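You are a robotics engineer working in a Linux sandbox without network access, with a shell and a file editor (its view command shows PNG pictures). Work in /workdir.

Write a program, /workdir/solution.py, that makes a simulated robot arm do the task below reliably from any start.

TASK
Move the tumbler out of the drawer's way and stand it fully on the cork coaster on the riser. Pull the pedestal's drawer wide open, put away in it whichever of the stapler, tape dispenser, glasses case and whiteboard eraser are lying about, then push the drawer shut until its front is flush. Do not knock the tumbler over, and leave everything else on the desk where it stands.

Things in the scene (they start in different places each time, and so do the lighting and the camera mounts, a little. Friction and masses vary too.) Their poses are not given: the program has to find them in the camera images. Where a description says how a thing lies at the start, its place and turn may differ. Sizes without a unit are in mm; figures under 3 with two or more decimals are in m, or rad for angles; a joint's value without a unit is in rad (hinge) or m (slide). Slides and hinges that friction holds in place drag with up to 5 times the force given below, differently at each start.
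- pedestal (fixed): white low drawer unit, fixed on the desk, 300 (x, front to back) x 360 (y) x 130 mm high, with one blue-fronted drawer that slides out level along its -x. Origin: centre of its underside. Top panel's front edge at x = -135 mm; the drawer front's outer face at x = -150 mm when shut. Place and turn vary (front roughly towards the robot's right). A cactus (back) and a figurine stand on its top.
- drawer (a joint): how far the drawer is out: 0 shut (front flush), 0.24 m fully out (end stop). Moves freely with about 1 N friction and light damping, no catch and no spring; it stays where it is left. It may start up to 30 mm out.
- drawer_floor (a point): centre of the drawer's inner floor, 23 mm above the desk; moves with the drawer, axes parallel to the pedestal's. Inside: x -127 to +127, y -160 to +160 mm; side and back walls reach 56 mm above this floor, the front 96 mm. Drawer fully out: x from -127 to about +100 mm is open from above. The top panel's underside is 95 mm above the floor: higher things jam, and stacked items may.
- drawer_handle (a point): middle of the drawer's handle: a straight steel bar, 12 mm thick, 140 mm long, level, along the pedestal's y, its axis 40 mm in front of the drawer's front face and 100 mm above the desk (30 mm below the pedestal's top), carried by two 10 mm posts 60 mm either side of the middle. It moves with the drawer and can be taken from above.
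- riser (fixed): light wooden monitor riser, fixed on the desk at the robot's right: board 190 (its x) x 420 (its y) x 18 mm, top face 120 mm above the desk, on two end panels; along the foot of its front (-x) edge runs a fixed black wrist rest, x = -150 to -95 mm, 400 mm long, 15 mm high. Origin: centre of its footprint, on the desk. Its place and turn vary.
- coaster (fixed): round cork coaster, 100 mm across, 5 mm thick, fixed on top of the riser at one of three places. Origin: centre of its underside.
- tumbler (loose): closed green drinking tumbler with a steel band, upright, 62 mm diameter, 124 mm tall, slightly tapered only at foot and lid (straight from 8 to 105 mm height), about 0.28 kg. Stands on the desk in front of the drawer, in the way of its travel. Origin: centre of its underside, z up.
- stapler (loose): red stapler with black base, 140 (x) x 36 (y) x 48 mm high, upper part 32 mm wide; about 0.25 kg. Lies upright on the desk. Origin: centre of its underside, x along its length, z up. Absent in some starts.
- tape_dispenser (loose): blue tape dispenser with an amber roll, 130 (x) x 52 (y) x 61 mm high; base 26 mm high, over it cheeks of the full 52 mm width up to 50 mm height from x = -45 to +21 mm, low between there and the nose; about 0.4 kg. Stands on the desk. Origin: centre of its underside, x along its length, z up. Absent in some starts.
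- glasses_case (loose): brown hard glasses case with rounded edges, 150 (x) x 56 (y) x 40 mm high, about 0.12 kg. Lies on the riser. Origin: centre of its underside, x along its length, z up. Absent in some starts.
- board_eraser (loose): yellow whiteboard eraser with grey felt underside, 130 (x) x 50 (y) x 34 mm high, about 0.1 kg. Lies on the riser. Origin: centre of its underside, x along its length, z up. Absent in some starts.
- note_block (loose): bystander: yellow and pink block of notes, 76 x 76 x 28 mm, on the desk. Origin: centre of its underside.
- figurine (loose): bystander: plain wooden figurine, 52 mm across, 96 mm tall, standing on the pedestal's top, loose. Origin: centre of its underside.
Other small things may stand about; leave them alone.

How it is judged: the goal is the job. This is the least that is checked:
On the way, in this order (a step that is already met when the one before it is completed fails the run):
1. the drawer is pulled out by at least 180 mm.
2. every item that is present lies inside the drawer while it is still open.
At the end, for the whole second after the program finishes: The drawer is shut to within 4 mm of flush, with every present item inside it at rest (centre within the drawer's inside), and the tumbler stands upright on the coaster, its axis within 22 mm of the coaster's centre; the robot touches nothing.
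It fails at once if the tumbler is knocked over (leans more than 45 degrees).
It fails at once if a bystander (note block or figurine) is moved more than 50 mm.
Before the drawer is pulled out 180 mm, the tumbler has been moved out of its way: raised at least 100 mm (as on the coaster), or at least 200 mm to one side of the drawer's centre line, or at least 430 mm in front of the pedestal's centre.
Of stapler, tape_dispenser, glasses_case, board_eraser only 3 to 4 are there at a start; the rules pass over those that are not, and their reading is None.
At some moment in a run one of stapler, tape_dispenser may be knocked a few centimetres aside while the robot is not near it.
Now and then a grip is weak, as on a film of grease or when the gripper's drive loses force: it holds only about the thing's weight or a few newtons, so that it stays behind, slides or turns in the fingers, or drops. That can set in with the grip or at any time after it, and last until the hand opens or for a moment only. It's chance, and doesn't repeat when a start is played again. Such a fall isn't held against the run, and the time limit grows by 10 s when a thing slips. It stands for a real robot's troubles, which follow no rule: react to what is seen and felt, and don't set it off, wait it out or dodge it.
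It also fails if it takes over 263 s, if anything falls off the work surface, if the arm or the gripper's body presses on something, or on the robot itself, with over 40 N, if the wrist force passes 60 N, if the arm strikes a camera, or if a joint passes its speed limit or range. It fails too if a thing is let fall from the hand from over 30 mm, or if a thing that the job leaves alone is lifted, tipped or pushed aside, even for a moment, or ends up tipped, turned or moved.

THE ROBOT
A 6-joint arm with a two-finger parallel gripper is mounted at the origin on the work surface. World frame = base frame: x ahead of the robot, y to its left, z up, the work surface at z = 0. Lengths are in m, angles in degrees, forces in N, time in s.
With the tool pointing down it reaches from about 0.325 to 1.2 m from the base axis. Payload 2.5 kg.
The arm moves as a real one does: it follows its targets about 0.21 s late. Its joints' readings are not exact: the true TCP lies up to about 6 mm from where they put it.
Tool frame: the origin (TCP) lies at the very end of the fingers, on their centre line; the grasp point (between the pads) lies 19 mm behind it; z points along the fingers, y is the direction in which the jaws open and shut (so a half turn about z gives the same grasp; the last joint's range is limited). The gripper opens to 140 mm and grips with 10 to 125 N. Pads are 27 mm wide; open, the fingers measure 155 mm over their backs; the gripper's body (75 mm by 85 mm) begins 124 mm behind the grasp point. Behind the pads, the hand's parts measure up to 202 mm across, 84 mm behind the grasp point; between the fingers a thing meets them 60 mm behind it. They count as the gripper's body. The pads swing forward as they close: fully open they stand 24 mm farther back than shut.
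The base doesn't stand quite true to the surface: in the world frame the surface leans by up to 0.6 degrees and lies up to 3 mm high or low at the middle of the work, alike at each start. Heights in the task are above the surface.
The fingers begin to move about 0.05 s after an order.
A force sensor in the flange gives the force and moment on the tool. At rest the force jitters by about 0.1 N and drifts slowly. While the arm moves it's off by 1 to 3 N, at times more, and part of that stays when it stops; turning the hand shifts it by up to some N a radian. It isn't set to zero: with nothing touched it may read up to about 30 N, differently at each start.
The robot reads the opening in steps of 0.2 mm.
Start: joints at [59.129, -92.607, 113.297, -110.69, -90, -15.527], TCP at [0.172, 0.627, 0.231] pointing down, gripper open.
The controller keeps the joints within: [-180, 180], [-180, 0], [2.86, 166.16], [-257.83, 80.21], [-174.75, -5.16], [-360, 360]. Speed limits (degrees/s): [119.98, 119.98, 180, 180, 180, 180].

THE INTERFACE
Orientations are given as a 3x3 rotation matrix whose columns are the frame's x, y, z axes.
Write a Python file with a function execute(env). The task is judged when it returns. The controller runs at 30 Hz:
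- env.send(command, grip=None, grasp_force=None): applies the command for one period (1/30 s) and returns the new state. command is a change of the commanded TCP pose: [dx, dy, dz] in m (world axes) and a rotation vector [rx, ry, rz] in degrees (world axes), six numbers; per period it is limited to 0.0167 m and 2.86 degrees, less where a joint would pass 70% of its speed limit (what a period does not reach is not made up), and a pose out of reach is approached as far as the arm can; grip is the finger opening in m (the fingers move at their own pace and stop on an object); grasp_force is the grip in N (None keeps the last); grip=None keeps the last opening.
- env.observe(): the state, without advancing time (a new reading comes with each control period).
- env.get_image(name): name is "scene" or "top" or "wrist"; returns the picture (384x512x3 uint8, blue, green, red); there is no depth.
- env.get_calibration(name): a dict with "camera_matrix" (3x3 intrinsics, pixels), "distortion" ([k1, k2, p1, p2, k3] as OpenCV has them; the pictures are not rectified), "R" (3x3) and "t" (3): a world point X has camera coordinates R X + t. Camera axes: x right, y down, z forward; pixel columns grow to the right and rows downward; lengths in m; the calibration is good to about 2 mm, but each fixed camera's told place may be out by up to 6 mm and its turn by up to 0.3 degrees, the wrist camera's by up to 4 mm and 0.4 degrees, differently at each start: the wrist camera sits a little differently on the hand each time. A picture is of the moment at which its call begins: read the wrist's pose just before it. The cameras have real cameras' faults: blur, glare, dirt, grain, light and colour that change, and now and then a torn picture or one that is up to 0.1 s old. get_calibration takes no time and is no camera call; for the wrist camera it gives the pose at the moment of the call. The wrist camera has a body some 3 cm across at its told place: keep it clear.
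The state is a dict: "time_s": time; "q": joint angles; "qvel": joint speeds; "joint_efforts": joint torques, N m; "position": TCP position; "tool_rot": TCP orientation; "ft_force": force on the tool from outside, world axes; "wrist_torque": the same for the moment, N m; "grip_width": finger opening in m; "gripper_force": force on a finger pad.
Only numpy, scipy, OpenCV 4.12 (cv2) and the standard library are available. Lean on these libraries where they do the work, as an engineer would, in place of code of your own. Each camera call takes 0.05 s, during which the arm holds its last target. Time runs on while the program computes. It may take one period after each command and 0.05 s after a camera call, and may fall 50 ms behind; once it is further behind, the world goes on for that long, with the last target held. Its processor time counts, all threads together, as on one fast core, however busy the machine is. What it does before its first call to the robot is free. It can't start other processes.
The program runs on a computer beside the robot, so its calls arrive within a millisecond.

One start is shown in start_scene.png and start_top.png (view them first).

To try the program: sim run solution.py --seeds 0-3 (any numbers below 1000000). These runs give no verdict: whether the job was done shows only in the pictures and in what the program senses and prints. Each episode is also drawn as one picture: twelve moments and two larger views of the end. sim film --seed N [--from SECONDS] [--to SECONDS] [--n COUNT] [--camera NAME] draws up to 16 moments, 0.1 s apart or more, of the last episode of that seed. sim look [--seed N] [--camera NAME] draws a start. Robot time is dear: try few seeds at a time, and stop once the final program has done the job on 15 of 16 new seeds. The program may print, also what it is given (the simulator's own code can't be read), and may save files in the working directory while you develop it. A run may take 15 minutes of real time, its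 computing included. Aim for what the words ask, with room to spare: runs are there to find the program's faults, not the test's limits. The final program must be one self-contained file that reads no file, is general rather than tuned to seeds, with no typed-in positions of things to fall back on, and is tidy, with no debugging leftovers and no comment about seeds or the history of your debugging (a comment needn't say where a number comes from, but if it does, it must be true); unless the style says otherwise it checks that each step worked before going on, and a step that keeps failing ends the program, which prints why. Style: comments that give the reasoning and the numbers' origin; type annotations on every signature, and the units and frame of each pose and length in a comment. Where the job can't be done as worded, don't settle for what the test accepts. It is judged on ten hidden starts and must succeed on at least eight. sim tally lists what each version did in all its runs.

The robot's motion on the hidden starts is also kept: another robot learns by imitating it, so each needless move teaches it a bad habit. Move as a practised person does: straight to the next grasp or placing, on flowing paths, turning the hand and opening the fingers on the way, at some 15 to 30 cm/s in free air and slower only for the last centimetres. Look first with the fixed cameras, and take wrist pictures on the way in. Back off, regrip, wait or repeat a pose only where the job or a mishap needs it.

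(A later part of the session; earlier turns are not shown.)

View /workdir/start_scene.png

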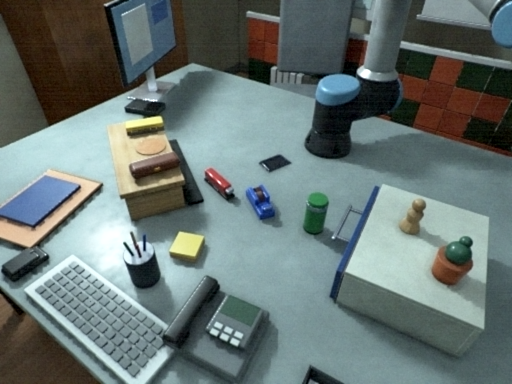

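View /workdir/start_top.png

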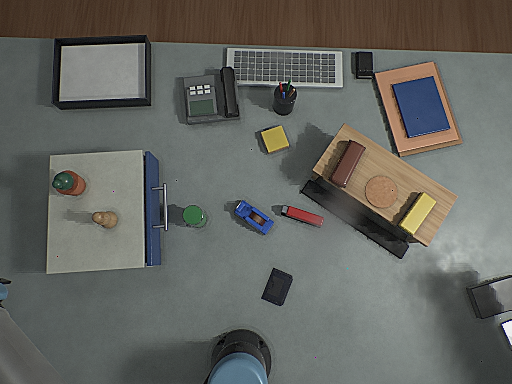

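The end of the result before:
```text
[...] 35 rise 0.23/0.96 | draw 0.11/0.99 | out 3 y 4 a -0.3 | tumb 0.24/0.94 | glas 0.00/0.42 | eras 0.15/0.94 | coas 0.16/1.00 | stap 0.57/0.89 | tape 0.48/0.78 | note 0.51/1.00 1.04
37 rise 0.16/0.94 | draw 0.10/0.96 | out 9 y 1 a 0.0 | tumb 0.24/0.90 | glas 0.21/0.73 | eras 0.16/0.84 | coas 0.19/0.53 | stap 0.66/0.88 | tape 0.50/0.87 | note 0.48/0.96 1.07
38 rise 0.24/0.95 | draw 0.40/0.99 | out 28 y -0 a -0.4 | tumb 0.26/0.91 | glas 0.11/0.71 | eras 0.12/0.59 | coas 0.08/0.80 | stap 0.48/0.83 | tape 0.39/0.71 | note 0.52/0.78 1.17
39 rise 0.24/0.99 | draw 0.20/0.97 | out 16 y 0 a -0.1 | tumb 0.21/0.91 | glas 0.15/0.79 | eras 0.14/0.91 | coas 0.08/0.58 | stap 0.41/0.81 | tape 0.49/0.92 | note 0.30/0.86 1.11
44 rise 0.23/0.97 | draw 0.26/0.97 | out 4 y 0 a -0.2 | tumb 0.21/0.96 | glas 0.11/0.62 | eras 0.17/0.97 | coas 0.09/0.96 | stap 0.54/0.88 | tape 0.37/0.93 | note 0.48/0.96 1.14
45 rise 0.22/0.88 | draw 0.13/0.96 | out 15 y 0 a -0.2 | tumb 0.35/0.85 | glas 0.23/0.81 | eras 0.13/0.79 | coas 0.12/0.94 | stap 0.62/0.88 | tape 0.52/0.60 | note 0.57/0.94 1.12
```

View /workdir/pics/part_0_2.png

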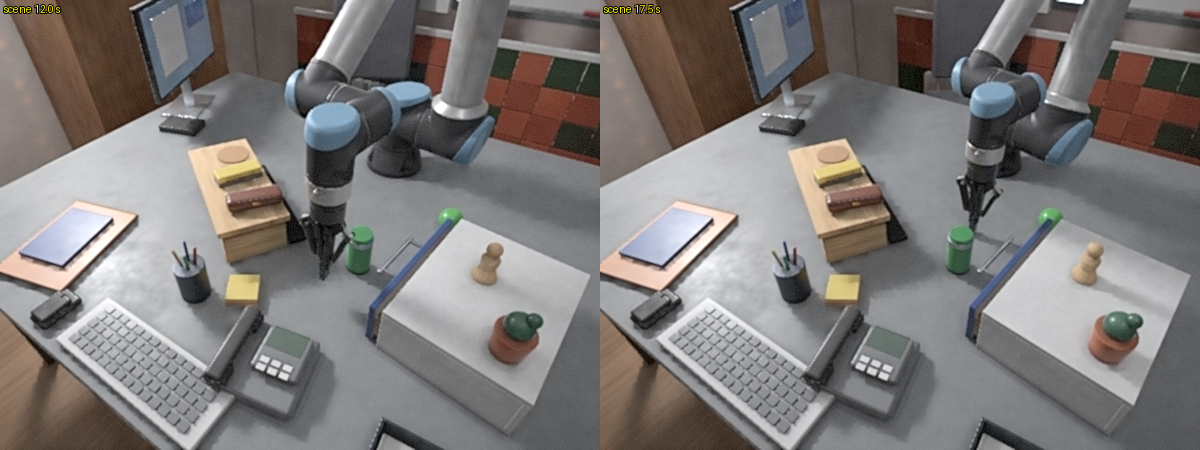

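```bash
cd /workdir; python3 - <<'E'
s=open('dev/p1.py').read()
s=s.replace("RED = (0.0, -1.0, 1.0)","RED = (0.3, -1.3, 1.0)")
s=s.replace('''        strength = np.mean([contrast(v, Thing(kind, fit([v], thing)[0])) for v in views])
''','''        fits = [(judge, *fit([judge], thing)) for judge in views]
        strength = np.mean([share * contrast(judge, Thing(kind, pose)) for judge, pose, share in fits])
''').replace("returns the best candidate and its mean contrast.","returns the best candidate and how clearly it shows.")
s=s.replace('''that counts in a search
''','''that counts in a search
    faintest: float = 0.02              # a find that shows less clearly than this is something else
''',1)
s=s.replace("0.025, 0.048))","0.025, 0.048), faintest=0.17)").replace("0.026, 0.050)]))","0.026, 0.050)]), faintest=0.13)").replace("0.0, 0.040)]))","0.0, 0.040)]), faintest=0.03)").replace("0.010, 0.032))","0.010, 0.032), faintest=0.03)").replace("(0.05, 0.6))","(0.0, 0.6), 0.005)")
s+='''

# ---------------------------------------------------------------- clearances

class Solid(NamedTuple):
    """An upright box in the world frame, its sides grown by `radius` (a cylinder has only that)."""
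    x: float
    y: float
    yaw: float
    length: float
    width: float
    low: float
    high: float
    radius: float = 0.0


def block(pose: Array, length: float, width: float, low: float, high: float, radius: float = 0.0) -> Solid:
    """A solid centred on `pose`, between two heights above it."""
    x, y, z, yaw = pose.tolist()
    return Solid(x, y, yaw, length, width, z + low, z + high, radius)


def solid(thing: Thing) -> Solid:
    """The room that a thing takes up."""
    length, width, height = thing.kind.size
    if thing.kind is TUMBLER:
        return block(thing.pose, 0.0, 0.0, 0.0, height, width / 2)
    return block(thing.pose, length, width, 0.0, height)


def corners(s: Solid) -> Array:
    """World corners of a solid's bounding box."""
    return to_world(np.array([s.x, s.y, 0.0, s.yaw]),
                    box(s.length + 2 * s.radius, s.width + 2 * s.radius, s.low, s.high))


def side_gap(a: Solid, b: Solid) -> float:
    """Gap between two solids seen from above, by separating axes; negative if they overlap."""
    c, s = abs(math.cos(a.yaw - b.yaw)), abs(math.sin(a.yaw - b.yaw))
    dx, dy, gaps = b.x - a.x, b.y - a.y, []
    for p, q in ((a, b), (b, a)):
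        ux, uy = math.cos(p.yaw), math.sin(p.yaw)
        gaps.append(abs(dx * ux + dy * uy) - (p.length + c * q.length + s * q.width) / 2)
        gaps.append(abs(dy * ux - dx * uy) - (p.width + s * q.length + c * q.width) / 2)
    return max(gaps) - a.radius - b.radius


def clearance(parts: Iterable[Solid], obstacles: Iterable[Solid]) -> float:
    """Least side gap between the parts and those obstacles that they do not pass over."""
    return min((side_gap(a, b) for a, b in product(parts, obstacles) if a.low < b.high + 0.003), default=1.0)


def hand(pose: Array, opening: float) -> list[Solid]:
    """The hand at a TCP pose: pads, finger links, body and wrist camera."""
    # The task gives 155 mm over the pads and 202 mm over the links at a 140 mm opening.
    # The pads' length and the links' least width are measured from pictures.
    return [block(pose, 0.027, opening + 0.015, 0.0, 0.06),
            block(pose, 0.039, opening + 0.062, 0.06, 0.14),
            block(pose, 0.075, max(0.13, opening + 0.045), 0.14, 0.4),
            block(shifted(pose, 0.081, 0.017), 0.035, 0.035, 0.2, 0.24)]


# ---------------------------------------------------------------- the robot

PERIOD = 1 / 30             # s, the controller's
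RAMP = 14                   # periods over which a move gains or sheds its speed
FAST, CARRY, NEAR = 0.28, 0.25, 0.12  # m/s: empty, laden, and while closing in on something
CREEP = 0.012               # m/s into a contact: the arm is so stiff that 20 mm/s gives 70 N
TURN_RATE = np.radians(62)  # rad/s: with the base's swing, within 70% of the last joint's limit
INNER_REACH = 0.335         # m from the base axis: the task's 0.325 and a margin
TOUCH, BUMP = 4.5, 18.0     # N of sudden force: an expected contact, and a collision


class Mishap(Exception):
    """A thing slipped, was missed or was bumped; worth a fresh look and another try."""


class Robot:
    """Flowing moves, the fingers and the cameras.

    Moves are queued as changes of pose per period. Each starts to gain speed as the
    one before it slows down, which rounds the corner between them.
    """

    def __init__(self, env: Any) -> None:
        self.env = env
        self.state = env.observe()
        tool_x = np.asarray(self.state["tool_rot"])[:, 0]
        self.sent = np.append(self.position, np.arctan2(tool_x[1], tool_x[0]))  # pose last commanded
        self.goal = self.sent.copy()                                            # pose at the queue's end
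        self.queue = np.zeros((0, 4))
        self.rest_force = np.array(self.state["ft_force"], float)
        self.jolt = np.zeros(3)  # N, world axes: the force less its slow drift
        self.opening, self.grip_force = self.width, 20.0
        self.held_width: float | None = None

    @property
    def position(self) -> Array:
        """Measured TCP position, world frame."""
        return np.asarray(self.state["position"], float)

    @property
    def width(self) -> float:
        """Measured finger opening."""
        return self.state["grip_width"]

    def move(self, pose: Array, speed: float, ramp: int = RAMP, at_once: bool = False) -> None:
        """Queue a straight move to a world pose; `at_once` lays it over the moves under way."""
        change = pose - self.goal
        seconds = max(np.linalg.norm(change[:3]) / speed, abs(change[3]) / TURN_RATE)
        if seconds < 1e-4:
            return
        profile = np.convolve(np.ones(math.ceil(seconds / PERIOD)), np.hanning(ramp + 2)[1:-1])
        first = 0 if at_once else max(0, len(self.queue) - ramp + 1)
        self.queue = np.pad(self.queue, ((0, max(0, first + profile.size - len(self.queue))), (0, 0)))
        self.queue[first:first + profile.size] += np.outer(profile / profile.sum(), change)
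        self.goal = pose.copy()

    def step(self) -> None:
        """Send one period of the queue and read the sensors."""
        self.queue = self.queue[1:]
        target = self.goal - self.queue.sum(axis=0)
        target[:2] *= max(1.0, INNER_REACH / np.linalg.norm(target[:2]))  # bend round the base
        # Stay inside the controller's limits per period, as it drops whatever exceeds them.
        change = target - self.sent
        change /= max(1.0, np.linalg.norm(change[:3]) / 0.0135, abs(change[3]) / 0.045)
        self.sent += change
        self.state = self.env.send([*change[:3], 0.0, 0.0, np.degrees(change[3])],
                                   grip=self.opening, grasp_force=self.grip_force)
        self.jolt = np.asarray(self.state["ft_force"]) - self.rest_force
        self.rest_force += 0.06 * self.jolt  # follows the sensor's drift in about half a second

    def run(self, until: Callable[[], bool] | None = None) -> bool:
        """Follow the queue to its end, or until a condition holds (then returns True)."""
        settling = 0
        while len(self.queue) or (settling < 15 and np.linalg.norm(self.position - self.sent[:3]) > 0.0015):
            if until and until():
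                return True
            settling += not len(self.queue)
            self.step()
            if self.held_width is not None and self.width < self.held_width - 0.008:
                self.halt()
                raise Mishap("it slipped out of the fingers")
            if np.linalg.norm(self.jolt) > BUMP and not (until and until()):
                self.give_way()
                raise Mishap("the hand bumped into something")
        return bool(until and until())

    def halt(self) -> None:
        """Drop the queued moves; the arm's own lag smooths the stop."""
        self.queue, self.goal = self.queue[:0], self.sent.copy()

    def give_way(self) -> None:
        """Stop at a contact: the target runs ahead of the arm, so take it back to the arm."""
        self.halt()
        self.goal[:3] = self.position + 0.0004 * self.jolt / np.linalg.norm(self.jolt)
        for _ in range(3):
            self.step()

    def set_fingers(self, opening: float) -> None:
        """Drive the fingers to an opening and wait until they get there or stall."""
        self.opening, widths = opening, []
        while len(widths) < 40 and abs(self.width - opening) > 0.002:
            self.step()
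            widths.append(self.width)
            if len(widths) > 4 and np.ptp(widths[-3:]) < 0.0005:
                break

    def grip(self, width: float, force: float) -> None:
        """Close on something that should be `width` across."""
        self.grip_force = force
        self.set_fingers(0.0)
        if abs(self.width - width) > 0.008:
            raise Mishap(f"the fingers closed to {self.width * 1000:.0f} mm, not {width * 1000:.0f} mm")
        self.held_width = self.width
        self.rest_force = np.array(self.state["ft_force"], float)

    def release(self, opening: float) -> None:
        """Let go, opening the fingers this far."""
        self.held_width = None
        self.set_fingers(opening)
        self.rest_force = np.array(self.state["ft_force"], float)

    def fixed_views(self, frames: int = 1) -> list[View]:
        """Top and scene views; the median of several frames removes tears and grain."""
        return [View(np.median([self.env.get_image(name) for _ in range(frames)], axis=0).astype(np.uint8),
                     self.env.get_calibration(name)) for name in ("top", "scene")]

    def wrist_view(self, load: Thing | None = None) -> View:
        """A wrist view, less what the hand and its load (pose relative to the hand's) cover."""
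        calibration = self.env.get_calibration("wrist")
        state = self.env.observe()
        view = View(self.env.get_image("wrist"), calibration)
        tool_x = np.asarray(state["tool_rot"])[:, 0]
        pose = np.append(state["position"], np.arctan2(tool_x[1], tool_x[0]))
        for side in (-1, 1):
            finger = shifted(pose, y=side * (self.width / 2 + 0.004))
            view.hide(to_world(finger, box(0.03, 0.012, 0.0, 0.08)))
            view.hide(np.vstack([to_world(shifted(finger, y=side * 0.014), box(0.039, 0.04, 0.065, 0.1)),
                                 to_world(shifted(pose, y=side * 0.04), box(0.039, 0.075, 0.16, 0.17))]))
        view.hide(to_world(pose, box(0.075, 0.085, 0.14, 0.17)))
        if load:
            view.hide(to_world(shifted(pose, *load.pose), load.kind.hull))
        return view


# ---------------------------------------------------------------- the desk

# The drawer, from the task's figures. x runs into the pedestal from the middle of the blue front.
HANDLE_X, HANDLE_Z, BAR = -0.0475, 0.100, 0.012
FLOOR_X, FLOOR_Z = 0.1345, 0.023   # centre of the inner floor
INSIDE = (0.254, 0.320)            # the floor's length and width
PANEL_X = 0.150                    # centre of the top panel when the drawer is shut
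FULL_PULL = 0.232                  # 8 mm short of the end stop, to allow for error in the start
WIDE_OPEN = 0.205                  # an item that allows less than this is moved aside first
LEAST_PULL = 0.186                 # the task's 180 mm and a margin
HANDLE_OPENING = 0.038             # centres a finger in the 34 mm between bar and front
HEADROOM = 0.030                   # kept over and beside things in passing; covers the rounded corners
RELEASE_GAP = 0.007                # between each pad and a thing just let go of


class Desk:
    """What is where, and what follows from that for the hand."""

    def __init__(self, views: Sequence[View]) -> None:
        """Find everything in the top and scene views."""
        # The task puts the riser in the right half of the arm's reach and the pedestal in the left.
        self.riser = self.need(views, RISER, np.array([0.55, -0.35, 0.0]), 0.35)
        self.riser.pose = facing(self.riser.pose, math.atan2(self.riser.pose[1], self.riser.pose[0]))
        self.front = self.need(views, FRONT, np.array([0.55, 0.3, 0.0]), 0.35)
        # The pedestal hides most of the front from the scene camera, so the top view settles it.
        self.front.pose = facing(fit(views[:1], self.front, 0.02)[0], np.pi / 2)
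        self.out = 0.015  # how far the drawer is out: the middle of its starting range, until measured
        self.out = self.drawer_out(views[0], self.front.pose)
        self.tumbler = self.need(views, TUMBLER, shifted(self.front.pose, -0.16), 0.2,
                                 lambda p: np.abs(to_local(self.front.pose, p)[:, 1]) < 0.17)
        self.notes = locate(views, NOTES, np.array([0.6, 0.0, 0.0]), 0.35, self.on_desk)[0]
        self.stored: list[Thing] = []
        finds = [locate(views, kind, np.array([0.5, -0.1, 0.0]), 0.42, self.on_desk) for kind in (STAPLER, TAPE)]
        board = at_height(self.riser.pose, RISER.size[2])
        finds += [locate(views, kind, board, 0.2, self.on_riser) for kind in (CASE, ERASER)]
        self.items = [thing for thing, strength in finds if strength > thing.kind.faintest]
        self.coaster = self.need(views, COASTER, board, 0.2, self.room_for_coaster)
        self.clutter = self.map_clutter(views[0])
        self.top_view = views[0]

    @staticmethod
    def need(views: Sequence[View], kind: Kind, centre: Array, radius: float,
             allowed: Callable[[Array], Array] | None = None) -> Thing:
        """Locate a thing that has to be there."""
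        thing, strength = locate(views, kind, centre, radius, allowed)
        if strength < kind.faintest:
            raise Mishap(f"the {kind.name} is not to be seen")
        return thing

    def on_riser(self, points: Array) -> Array:
        """Which world points lie over the riser's board."""
        return np.all(np.abs(to_local(self.riser.pose, points)[:, :2]) < np.divide(RISER.size[:2], 2), axis=1)

    def in_drawer(self, points: Array) -> Array:
        """Which world points lie over the drawer's floor."""
        floor = shifted(self.front.pose, FLOOR_X)
        return np.all(np.abs(to_local(floor, points)[:, :2]) < np.divide(INSIDE, 2), axis=1)

    def on_desk(self, points: Array) -> Array:
        """Which world points lie over the open desk."""
        x, y, _ = to_local(self.front.pose, points).T
        return ~self.on_riser(points) & ((x < -0.03) | (np.abs(y) > 0.2))

    def room_for_coaster(self, points: Array) -> Array:
        """Which world points leave the coaster's radius to the riser's edges and the items on it."""
        radius = COASTER.size[0] / 2
        inside = np.abs(to_local(self.riser.pose, points)[:, :2]) < np.divide(RISER.size[:2], 2) - 0.8 * radius
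        clear = [np.abs(to_local(item.pose, points)[:, 1]) > radius + item.kind.size[1] / 2 + 0.01
                 for item in self.items if item.pose[2] > 0]
        return np.all([*inside.T, *clear], axis=0)

    def drawer_out(self, view: View, front: Array) -> float:
        """How far the drawer is out, from the top panel and the front's pose in the same view."""
        panel = fit([view], Thing(PANEL, shifted(front, PANEL_X + self.out)), 0.02)[0]
        return float(to_local(front, to_world(panel, (-PANEL.size[0] / 2, 0, 0)))[0] - FRONT.size[0] / 2)

    def map_clutter(self, top: View) -> Array:
        """Edges in the top view that may belong to things the program knows nothing about."""
        shade = cv2.GaussianBlur(top.log.mean(axis=2), (0, 0), 1.2)
        edges = (cv2.morphologyEx(shade, cv2.MORPH_GRADIENT, np.ones((3, 3))) > 0.12).astype(np.uint8)
        for thing in (self.tumbler, *self.items):
            outside = top.project(corners(solid(thing)._replace(radius=0.035 if thing is self.tumbler else 0.015)))
            cv2.fillConvexPoly(edges, cv2.convexHull(outside.astype(np.int32)), 0)
        return edges

    def front_at(self, out: float) -> Array:
        """World pose of the drawer's front when the drawer is `out`."""
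        return shifted(self.front.pose, self.out - out)

    def drawer_face(self, out: float) -> list[Solid]:
        """The front and the handle when the drawer is `out`."""
        front = self.front_at(out)
        return [block(front, *FRONT.size[:2], 0.0, FRONT.size[2]),
                block(shifted(front, HANDLE_X / 2), BAR - HANDLE_X, 0.14, HANDLE_Z - BAR / 2, HANDLE_Z + BAR / 2)]

    def standing(self, but: Thing | None = None) -> list[Solid]:
        """The riser with its wrist rest, and all loose things but one."""
        loose = [t for t in (self.tumbler, self.notes, *self.items, *self.stored) if t is not but]
        return [solid(self.riser), block(shifted(self.riser.pose, -0.1225), 0.055, 0.4, 0.0, 0.015),
                *map(solid, loose)]

    def obstacles(self, but: Thing | None = None, out: float | None = None) -> list[Solid]:
        """All that the hand must miss, with the drawer as it is or `out`."""
        out = self.out if out is None else out
        panel = shifted(self.front_at(0.0), PANEL_X)
        walls = [block(shifted(self.front_at(out), FLOOR_X, side * (INSIDE[1] / 2 + 0.004)),
                       INSIDE[0], 0.008, 0.0, FLOOR_Z + 0.056) for side in (-1, 1)]
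        # The figurine and the cactus are not located: the top counts as full but for its front strip.
        ornaments = block(shifted(panel, 0.025), PANEL.size[0] - 0.05, PANEL.size[1], 0.0, 0.245)
        return [*self.standing(but), *self.drawer_face(out), *walls, solid(Thing(PANEL, panel)), ornaments]

    def opening_for(self, thing: Thing, grasp: Array) -> float:
        """Finger opening that shares the room evenly between the thing and its neighbours."""
        width = thing.kind.size[1]
        return width + float(np.clip(clearance(hand(grasp, width), self.obstacles(thing)), 0.018, 0.04))

    def free_pull(self, items: Sequence[Thing]) -> float:
        """How far the drawer can come out, touching nothing and leaving room to take `items`."""
        lying = [solid(item) for item in self.items]
        keep_off = [s for s in self.standing() if s not in lying]
        for item in items:
            keep_off += [solid(item), *hand(item_grasp(item), item.kind.size[1] + 0.02)[:2]]
        for out in np.arange(FULL_PULL, self.out, -0.003):
            front, handle = self.drawer_face(out)
            pulling = hand(handle_grasp(self.front_at(out)), HANDLE_OPENING)
            if (clearance([front, handle], [s for s in keep_off if s.low < front.high]) > 0.012
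                    and clearance(pulling, self.standing()) > 0.012):
                return float(out)
        return self.out

    def parking_place(self, item: Thing) -> Array:
        """World pose nearest to an item where it is on bare desk and clear of the open drawer."""
        obstacles = self.obstacles(item, FULL_PULL)
        obstacles = [s._replace(low=0.0) for s in obstacles]
        steps = np.arange(-0.45, 0.451, 0.015)
        start = facing(item.pose, self.front.pose[3])
        for dx, dy in sorted(product(steps, steps), key=lambda d: math.hypot(*d)):
            pose = start + (dx, dy, 0.0, 0.0)
            if math.hypot(*pose[:2]) < INNER_REACH + 0.03 or to_local(self.front_at(FULL_PULL), pose[:3])[0] > -0.05:
                continue
            there = solid(Thing(item.kind, pose))
            if clearance([there, *hand(item_grasp(Thing(item.kind, pose)), item.kind.size[1] + 0.02)[:3]], obstacles) < 0.015:
                continue
            footprint = self.top_view.project(corners(there._replace(high=0.0, radius=0.02)))
            mask = cv2.fillConvexPoly(np.zeros_like(self.clutter), cv2.convexHull(footprint.astype(np.int32)), 1)
            if cv2.countNonZero(mask & self.clutter) < 5:
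                return pose
        raise StepFailed(f"the {item.kind.name} blocks the drawer and there is no room to set it aside")

    def drawer_place(self, item: Thing) -> Array:
        """World pose for an item in the drawer: lengthwise, in a row filled from the far side.

        The room that is left is shared evenly, so that there is space for the fingers
        beside every item that is still to come.
        """
        length, width, _ = item.kind.size
        floor = shifted(self.front.pose, FRONT.size[0] / 2 + min(self.out / 2, length / 2 + 0.035), z=FLOOR_Z)
        taken = sorted((y.min(), y.max()) for y in (to_local(floor, corners(solid(t)))[:, 1] for t in self.stored))
        bounds = [-INSIDE[1] / 2, *np.ravel(taken), INSIDE[1] / 2]
        low, high = max(zip(bounds[::2], bounds[1::2]), key=lambda lane: lane[1] - lane[0])
        if high - low < width + 0.03:
            raise StepFailed(f"there is no room left in the drawer for the {item.kind.name}")
        gap = (high - low - sum(t.kind.size[1] for t in self.items)) / (len(self.items) + 1)
        return shifted(floor, y=low + max(gap, 0.015) + width / 2)


def item_grasp(item: Thing) -> Array:
    """World pose of the TCP that takes an item across its middle."""
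    # On the desk the fingertips stay over the 15 mm wrist rest; the low items need a deeper grip.
    return shifted(item.pose, z=0.019 if item.kind.size[2] > 0.045 else 0.011)


def handle_grasp(front: Array) -> Array:
    """World pose of the TCP that takes the handle of a front from above, jaws across the bar."""
    return shifted(front, HANDLE_X, z=HANDLE_Z - 0.017, yaw=-np.pi / 2)


# ---------------------------------------------------------------- the job

TRIES = 4
ITEM_FORCE = 25.0    # N: several times the heaviest item's weight, yet it slides before the wrist is overloaded
HANDLE_FORCE = 15.0  # N: the bar may slide along the pads if the pull is slightly askew


class Job:
    """The steps of the task. Each checks its result and raises Mishap if it is worth repeating."""

    def __init__(self, env: Any) -> None:
        self.robot = Robot(env)
        self.load: Thing | None = None  # what is in the hand, its pose relative to the hand's
        self.desk: Desk

    def run(self) -> None:
        """Do the whole task."""
        self.attempt("look over the desk", self.survey)
        desk = self.desk
        self.attempt("stand the tumbler on the coaster", self.move_tumbler, desk.tumbler)
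        for item in desk.items:
            if desk.free_pull([item]) < min(WIDE_OPEN, desk.free_pull([])):
                self.attempt(f"move the {item.kind.name} aside", lambda: self.park(item), item)
        self.attempt("open the drawer", self.open_drawer, desk.front)
        while desk.items:
            item = min(desk.items, key=lambda t: (t.pose[2], np.linalg.norm(t.pose[:2] - self.robot.goal[:2])))
            self.attempt(f"put away the {item.kind.name}", lambda: self.put_away(item), item)
        self.attempt("shut the drawer", self.shut_drawer, desk.front)
        self.robot.run()

    def attempt(self, what: str, step: Callable[[], None], thing: Thing | None = None) -> None:
        """Do a step; after a mishap, find its thing anew and do it again."""
        for _ in range(TRIES):
            try:
                return step()
            except Mishap as mishap:
                print(f"While trying to {what}: {mishap}.")
                raise StepFailed("no recovery")
        raise StepFailed(f"could not {what} in {TRIES} tries")

    def survey(self) -> None:
        """Find everything with the fixed cameras."""
        self.desk = Desk(self.robot.fixed_views(3))
        print("To put away:", ", ".join(item.kind.name for item in self.desk.items))

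    # Moves that the steps share.

    def travel(self, target: Array, but: Thing | None = None) -> None:
        """Queue the lowest straight crossing to over `target` (world), ending no lower than it."""
        robot, start = self.robot, self.robot.goal
        obstacles = self.desk.obstacles(but)
        shares = np.linspace(0, 1, 2 + int(np.linalg.norm(target[:2] - start[:2]) / 0.03))
        needs = []  # least TCP height at each share of the way
        for share in shares:
            pose = at_height(start + share * (target - start), 0.0)
            parts = hand(pose, max(robot.opening, robot.width))[:3]
            if self.load:
                parts.append(solid(Thing(self.load.kind, shifted(pose, *self.load.pose))))
            needs.append(max((b.high + HEADROOM - a.low for a, b in product(parts, obstacles)
                              if side_gap(a, b) < HEADROOM), default=0.0))
        needs = np.array(needs)
        needs[0], needs[-1] = max(needs[0], start[2]), max(needs[-1], target[2])
        # Of the sloping lines that clear all of these, take the one that is lowest on average.
        firsts = np.linspace(needs[0], needs.max(), 12)[:, None]
        lasts = np.max((needs[1:] - firsts * (1 - shares[1:])) / shares[1:], axis=1)
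        best = np.argmin(firsts[:, 0] + lasts + 10 * np.maximum(lasts - needs.max(), 0))
        speed = CARRY if self.load else FAST
        robot.move(at_height(start, firsts[best, 0]), speed)
        robot.move(at_height(target, lasts[best]), speed)

    def close_in(self, target: Array, height: float, but: Thing | None = None) -> None:
        """Cross to `height` over `target` (world) and start down; returns where pictures are best.

        That is as the crossing ends: the camera then moves along its line of sight, so
        a late or blurred picture hardly shifts what lies below.
        """
        robot = self.robot
        self.travel(shifted(target, z=height), but)
        robot.move(shifted(target, z=height), FAST)
        robot.move(target, NEAR)
        robot.run(lambda: np.linalg.norm(robot.position[:2] - target[:2]) < 0.02
                  and abs(robot.sent[3] - target[3]) < 0.02 and robot.position[2] < target[2] + height + 0.02)

    def sight(self, thing: Thing, reach: float = 0.015) -> tuple[Array | None, View]:
        """A thing's world pose by the wrist camera (None if it does not show), and the view used.

        Pictures are taken without stopping until two agree, which a torn or late one does not.
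        """
        poses = []
        for _ in range(4):
            view = self.robot.wrist_view(self.load)
            pose, share = fit([view], thing, reach)
            if share > 0.3 and contrast(view, Thing(thing.kind, pose)) > thing.kind.faintest / 2:
                if any(np.linalg.norm(pose[:2] - other[:2]) < 0.003 for other in poses):
                    return pose, view
                poses.append(pose)
            self.robot.step()
            self.robot.step()
        return (poses[-1] if poses else None), view

    def aim(self, thing: Thing, target: Callable[[], Array]) -> View:
        """Sight a thing on the way down and steer to where that puts `target` (world pose)."""
        pose, view = self.sight(thing)
        if pose is None:
            self.robot.halt()
            raise Mishap(f"the {thing.kind.name} is not where it was")
        thing.pose = pose
        self.robot.move(target(), NEAR, ramp=8, at_once=True)
        return view

    def take(self, thing: Thing) -> None:
        """Finish the way down, close on a thing and start to lift it."""
        robot = self.robot
        robot.run()
        robot.grip(thing.kind.size[1], ITEM_FORCE)
        along = to_local(robot.goal, thing.pose[:3])
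        self.load = Thing(thing.kind, np.array([along[0], 0.0, along[2], 0.0]))  # the jaws centre and align it
        robot.move(shifted(robot.goal, z=HEADROOM + 0.01), CARRY)

    def holding_at(self, place: Array) -> Array:
        """World pose of the TCP that holds the load 4 mm over `place`, more than heights are out by."""
        return shifted(place, *(0.0, 0.0, 0.004) - self.load.pose[:3])

    def set_down(self, thing: Thing, level: float, gap: float) -> None:
        """Lower the load until it is felt to stand at height `level`, open by `gap` a side and start up."""
        robot = self.robot
        robot.move(shifted(robot.goal, z=-0.013), CREEP, ramp=6)
        if not robot.run(lambda: robot.jolt[2] > TOUCH):
            raise Mishap("nothing was felt underneath it")
        robot.give_way()
        thing.pose = at_height(shifted(robot.goal, *self.load.pose), level)
        self.load = None
        robot.release(robot.width + 2 * gap)
        robot.move(at_height(robot.goal, level + thing.kind.size[2] + HEADROOM), FAST)

    def pick_item(self, item: Thing) -> None:
        """Take an item from above, with the hand turned as little as possible from the drawer's heading."""
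        item.pose = facing(item.pose, self.desk.front.pose[3])
        self.robot.opening = self.desk.opening_for(item, item_grasp(item))
        self.close_in(item_grasp(item), 0.13)
        self.aim(item, lambda: item_grasp(item))
        self.take(item)

    def take_handle(self) -> None:
        """Take the drawer's handle from above."""
        robot, desk = self.robot, self.desk
        robot.opening = HANDLE_OPENING
        self.close_in(handle_grasp(desk.front.pose), 0.13)
        shut = desk.front_at(0.0)
        self.aim(desk.front, lambda: handle_grasp(desk.front.pose))
        robot.run()
        robot.grip(BAR, HANDLE_FORCE)

    # The steps.

    def move_tumbler(self) -> None:
        """Carry the tumbler to the coaster."""
        robot, desk, tumbler = self.robot, self.desk, self.desk.tumbler

        def grasp(yaw: float) -> Array:
            # As deep as may be: the lid stays 15 mm short of the hand, which begins 79 mm behind the TCP.
            return np.append(tumbler.pose[:3] + (0.0, 0.0, 0.06), yaw)

        # The jaws lie along the handle unless a neighbour is in the way of that.
        yaws = desk.front.pose[3] + np.radians([0, -15, 15, -30, 30, -45, 45, -60, 60, -75, 75, -90])
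        yaw = max(yaws, key=lambda a: min(0.04, clearance(hand(grasp(a), TUMBLER.size[1]), desk.obstacles(tumbler))))
        robot.opening = desk.opening_for(tumbler, grasp(yaw))
        self.close_in(grasp(yaw), 0.16)
        view = self.aim(tumbler, lambda: grasp(yaw))
        self.take(tumbler)

        def place() -> Array:
            # Turned ready for the handle.
            return self.holding_at(np.append(desk.coaster.pose[:3] + (0, 0, COASTER.size[2]), desk.front.pose[3] - np.pi / 2))

        self.close_in(place(), 0.06, tumbler)
        self.aim(desk.coaster, place)
        self.set_down(tumbler, desk.coaster.pose[2] + COASTER.size[2], 0.012)

    def park(self, item: Thing) -> None:
        """Set an item down out of the drawer's way."""
        place = self.desk.parking_place(item)
        self.pick_item(item)
        self.close_in(self.holding_at(facing(place, self.robot.goal[3])), 0.035, item)
        self.set_down(item, 0.0, RELEASE_GAP)

    def open_drawer(self) -> None:
        """Pull the drawer as far out as there is room for."""
        robot, desk = self.robot, self.desk
        out = desk.free_pull(desk.items)
        if out < LEAST_PULL:
            raise StepFailed(f"there is room to open the drawer by only {out * 1000:.0f} mm")
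        self.take_handle()
        desk.front.pose, desk.out = desk.front_at(out), out
        robot.move(handle_grasp(desk.front.pose), 0.17)
        robot.run()
        robot.release(HANDLE_OPENING)
        robot.move(at_height(robot.goal, PANEL.size[2] + HEADROOM), FAST)

    def put_away(self, item: Thing) -> None:
        """Lay an item in the drawer."""
        desk = self.desk
        self.pick_item(item)
        self.close_in(self.holding_at(desk.drawer_place(item)), 0.05, item)
        self.set_down(item, FLOOR_Z, RELEASE_GAP)
        desk.items.remove(item)
        desk.stored.append(item)

    def shut_drawer(self) -> None:
        """Push the drawer in until it is felt to stop."""
        robot, desk = self.robot, self.desk
        self.take_handle()
        inward = turn(desk.front.pose[3])[:, 0]
        robot.move(handle_grasp(desk.front_at(0.008)), 0.16)
        robot.run(lambda: len(robot.queue) < 6)
        robot.move(handle_grasp(desk.front_at(-0.012)), CREEP, ramp=6)
        if not robot.run(lambda: -robot.jolt @ inward > 8):
            raise Mishap("the drawer did not come to a stop")
        robot.give_way()
        desk.front.pose, desk.out = desk.front_at(0.0), 0.0
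        robot.release(HANDLE_OPENING)
        robot.move(at_height(robot.goal, PANEL.size[2] + 0.07), FAST)


def execute(env: Any) -> None:
    """Do the task, or stop and say why it cannot be finished."""
    cv2.setNumThreads(1)  # all threads' time is charged, so more of them only cost
    try:
        Job(env).run()
        print("Done.")
    except StepFailed as reason:
        print(f"Stopped: {reason}.")
'''
# fingers change their opening only once clear of what they let go of
s=s.replace('''    def close_in(self, target: Array, height: float, but: Thing | None = None) -> None:''','''    def close_in(self, target: Array, height: float, but: Thing | None = None, opening: float | None = None) -> None:''')
s=s.replace('''        robot.move(target, NEAR)
        robot.run(lambda: np''','''        robot.move(target, NEAR)
        if opening is not None:
            # Not before the fingers are up and clear of what they last let go of.
            robot.run(lambda: robot.position[2] > leaving - 0.01)
            robot.opening = opening
        robot.run(lambda: np''').replace('''        robot = self.robot
        self.travel(shifted''','''        robot, leaving = self.robot, self.robot.goal[2]
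        self.travel(shifted''')
s=s.replace('''        self.robot.opening = self.desk.opening_for(item, item_grasp(item))
        self.close_in(item_grasp(item), 0.13)''','''        self.close_in(item_grasp(item), 0.13, opening=self.desk.opening_for(item, item_grasp(item)))''')
s=s.replace('''        robot.opening = HANDLE_OPENING
        self.close_in(handle_grasp(desk.front.pose), 0.13)''','''        self.close_in(handle_grasp(desk.front.pose), 0.13, opening=HANDLE_OPENING)''')
s=s.replace('''        robot.opening = desk.opening_for(tumbler, grasp(yaw))
        self.close_in(grasp(yaw), 0.16)''','''        self.close_in(grasp(yaw), 0.16, opening=desk.opening_for(tumbler, grasp(yaw)))''')
open('solution.py','w').write(s)
E
cat > dev/t2.py <<'E'
import sys,pickle,glob,time; sys.path.insert(0,'.')
from solution import *
cv2.setNumThreads(1)
np.set_printoptions(precision=3,suppress=True,linewidth=200)
S=[int(a) for a in sys.argv[1:]] or sorted(int(f[6:-4]) for f in glob.glob('data/s*.pkl'))
tiles=[]
import solution
L=solution.locate;out=[]
def loc(*a):
    r=L(*a);out.append(f'{a[1].name[:4]} {r[1]:.2f}');return r
solution.locate=loc
for s in S:
    d=pickle.load(open(f'data/s{s}.pkl','rb')); t0=time.time();out.clear()
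    im={n:np.median(d[n],0).astype('uint8') for n in('top','scene')}
    top,scene=[View(im[n],d[n+'_cal']) for n in('top','scene')]
    try: D=Desk([top,scene])
    except Exception as e: print(s,out,repr(e));continue
    t1=time.time()
    T=[Thing(t.kind,t.pose) for t in [D.riser,D.front,D.tumbler,D.coaster,D.notes,*D.items]]
    D.tumbler.pose=shifted(D.coaster.pose,z=.005)
    o=f'out {D.out*1e3:.0f} pull {D.free_pull([]):.3f} {D.free_pull(D.items):.3f}'
    for it in D.items:
        if D.free_pull([it])<WIDE_OPEN:
            p=D.parking_place(it);o+=f' park {np.linalg.norm((p-it.pose)[:2]):.2f}';it.pose=p;T.append(it)
    pull=D.free_pull(D.items);T.append(Thing(FRONT,D.front_at(pull)))
    o+=' clr '+' '.join(f'{clearance(hand(item_grasp(i),i.kind.size[1]),D.obstacles(i,pull))*1e3:.0f}/{clearance([solid(i)],D.drawer_face(pull))*1e3:.0f}' for i in D.items)
    print(s,' '.join(out),to_local(D.riser.pose,D.coaster.pose[:3])[:2],o,f'{t1-t0:.2f} {time.time()-t1:.2f}')
    big=cv2.resize(im['top'],None,fx=2,fy=2,interpolation=cv2.INTER_CUBIC)
    for t in T:
        h=cv2.convexHull(((top.project(to_world(t.pose,t.kind.hull))*2+.5)*16).astype('int32'));cv2.polylines(big,[h],True,(255,0,255),1,cv2.LINE_AA,4)
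    tiles.append(cv2.putText(cv2.resize(big[170:600,60:960],None,fx=.55,fy=.55,interpolation=cv2.INTER_AREA),str(s),(5,20),0,.7,(0,0,255),2))
tiles+= [tiles[0]*0]*(-len(tiles)%4)
cv2.imwrite(f'pics/o0.png',np.vstack([np.hstack(tiles[r:r+4]) for r in range(0,len(tiles),4)]))
E
python3 dev/t2.py
```

View /workdir/pics/o0.png

```text
0 rise 0.23 draw 0.19 tumb 0.24 note 0.53 stap 0.57 tape 0.52 glas 0.16 eras 0.18 coas 0.12 [-0.035  0.128] out 21 pull 0.232 0.232 clr 37/-11 115/210 68/484 31/367 1.13 0.00
1 rise 0.29 draw 0.29 tumb 0.27 note 0.47 stap 0.52 tape 0.41 glas 0.16 eras 0.19 coas 0.13 [-0.028  0.13 ] out 9 pull 0.232 0.226 clr 85/202 14/-31 61/435 45/352 1.09 0.00
2 rise 0.28 draw 0.19 tumb 0.27 note 0.58 stap 0.00 tape 0.00 glas 0.12 eras 0.14 coas 0.13 [-0.033 -0.127] out 17 pull 0.232 0.232 clr 75/133 34/277 1.08 0.00
3 rise 0.10 draw 0.28 tumb 0.30 note 0.59 stap 0.60 tape 0.43 glas 0.13 eras 0.14 coas 0.13 [-0.02  -0.127] out 2 pull 0.232 0.232 clr 40/-0 93/196 33/393 64/319 1.11 0.00
4 rise 0.21 draw 0.25 tumb 0.30 note 0.56 stap 0.63 tape 0.51 glas 0.00 eras 0.15 coas 0.16 [-0.031 -0.124] out 15 pull 0.232 0.226 clr 73/214 20/41 31/385 1.06 0.00
5 rise 0.21 draw 0.18 tumb 0.30 note 0.44 stap 0.55 tape 0.34 glas 0.09 eras 0.12 coas 0.11 [-0.016 -0.005] out 1 pull 0.232 0.232 clr 64/32 102/200 29/463 48/240 1.04 0.00
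6 rise 0.27 draw 0.17 tumb 0.23 note 0.56 stap 0.00 tape 0.52 glas 0.18 eras 0.19 coas 0.09 [-0.024 -0.006] out 28 pull 0.232 0.232 clr 16/-12 27/425 44/218 1.08 0.00
7 rise 0.20 draw 0.25 tumb 0.32 note 0.54 stap 0.65 tape 0.50 glas 0.15 eras 0.19 coas 0.11 [-0.025 -0.002] out 8 pull 0.232 0.232 clr 102/213 71/67 35/515 39/296 1.02 0.00
8 rise 0.18 draw 0.36 tumb 0.30 note 0.52 stap 0.56 tape 0.00 glas 0.15 eras 0.18 coas 0.07 [-0.031  0.131] out 25 pull 0.232 0.232 clr 42/268 55/471 47/368 1.05 0.00
9 rise 0.14 draw 0.14 tumb 0.33 note 0.45 stap 0.33 tape 0.39 glas 0.08 eras 0.00 coas 0.06 [-0.035 -0.125] out 21 pull 0.232 0.202 park 0.03 clr 87/216 61/16 33/271 1.06 0.01
10 rise 0.27 draw 0.17 tumb 0.27 note 0.51 stap 0.00 tape 0.46 glas 0.09 eras 0.17 coas 0.06 [-0.022 -0.128] out 14 pull 0.232 0.232 clr 51/203 68/195 32/325 1.05 0.00
11 rise 0.19 draw 0.04 tumb 0.20 note 0.42 stap 0.46 tape 0.37 glas 0.00 eras 0.14 coas 0.14 [-0.034 -0.126] out 4 pull 0.232 0.232 clr 27/152 29/269 31/242 1.03 0.00
16 rise 0.27 draw 0.16 tumb 0.19 note 0.38 stap 0.48 tape 0.37 glas 0.11 eras 0.13 coas 0.06 [-0.027  0.134] out 17 pull 0.232 0.142 park 0.17 clr 53/18 52/150 44/268 71/397 0.94 0.02
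18 rise 0.21 draw 0.21 tumb 0.23 note 0.52 stap 0.47 tape 0.00 glas 0.08 eras 0.09 coas 0.17 [-0.024 -0.123] out 28 pull 0.232 0.232 clr 67/139 72/163 33/278 1.02 0.00
22 rise 0.21 draw 0.20 tumb 0.29 note 0.53 stap 0.50 tape 0.44 glas 0.14 eras 0.18 coas 0.12 [-0.029  0.007] out 12 pull 0.232 0.193 park 0.27 clr 71/77 79/167 41/481 27/279 1.03 0.05
25 rise 0.25 draw 0.15 tumb 0.16 note 0.45 stap 0.50 tape 0.33 glas 0.00 eras 0.10 coas 0.13 [-0.027 -0.124] out -1 pull 0.232 0.175 park 0.25 clr 24/135 20/50 37/217 0.97 0.05
28 rise 0.26 draw 0.23 tumb 0.31 note 0.57 stap 0.00 tape 0.47 glas 0.12 eras 0.11 coas 0.09 [-0.03   0.129] out 1 pull 0.232 0.232 clr 68/218 41/371 56/470 1.15 0.00
31 rise 0.25 draw 0.21 tumb 0.24 note 0.58 stap 0.69 tape 0.39 glas 0.07 eras 0.12 coas 0.11 [-0.024  0.129] out 20 pull 0.232 0.214 clr 14/-25 126/332 40/421 61/528 1.03 0.00
32 rise 0.15 draw 0.19 tumb 0.29 note 0.55 stap 0.55 tape 0.00 glas 0.09 eras 0.16 coas 0.07 [-0.017  0.122] out 19 pull 0.232 0.232 clr 81/144 59/495 41/404 1.05 0.00
34 rise 0.18 draw 0.17 tumb 0.31 note 0.43 stap 0.15 tape 0.58 glas 0.17 eras 0.18 coas 0.13 [-0.029  0.132] out 13 pull 0.232 0.232 clr 42/259 49/312 49/247 1.02 0.00
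35 rise 0.22 draw 0.14 tumb 0.23 note 0.51 stap 0.59 tape 0.43 glas 0.00 eras 0.14 coas 0.16 [-0.033 -0.123] out 3 pull 0.232 0.193 park 0.25 clr 62/140 18/61 42/245 1.01 0.05
37 rise 0.12 draw 0.12 tumb 0.22 note 0.46 stap 0.64 tape 0.47 glas 0.18 eras 0.14 coas 0.13 [-0.008 -0.015] out 9 pull 0.232 0.211 clr 74/165 33/14 -29/242 55/146 1.09 0.00
38 rise 0.23 draw 0.42 tumb 0.26 note 0.52 stap 0.46 tape 0.38 glas 0.10 eras 0.12 coas 0.08 [-0.031 -0.12 ] out 28 pull 0.232 0.232 clr 72/218 74/314 68/286 35/397 0.98 0.00
39 rise 0.23 draw 0.22 tumb 0.20 note 0.24 stap 0.40 tape 0.46 glas 0.13 eras 0.13 coas 0.08 [-0.029 -0.123] out 16 pull 0.232 0.223 clr 51/218 18/-4 39/368 57/264 0.94 0.00
44 rise 0.22 draw 0.27 tumb 0.18 note 0.47 stap 0.52 tape 0.35 glas 0.10 eras 0.16 coas 0.09 [-0.021 -0.124] out 4 pull 0.232 0.232 clr 57/7 86/236 44/308 51/248 0.94 0.00
45 rise 0.18 draw 0.14 tumb 0.34 note 0.57 stap 0.55 tape 0.46 glas 0.20 eras 0.13 coas 0.12 [-0.028 -0.004] out 15 pull 0.232 0.103 park 0.38 clr 65/69 57/122 29/304 48/140 1.08 0.09
```

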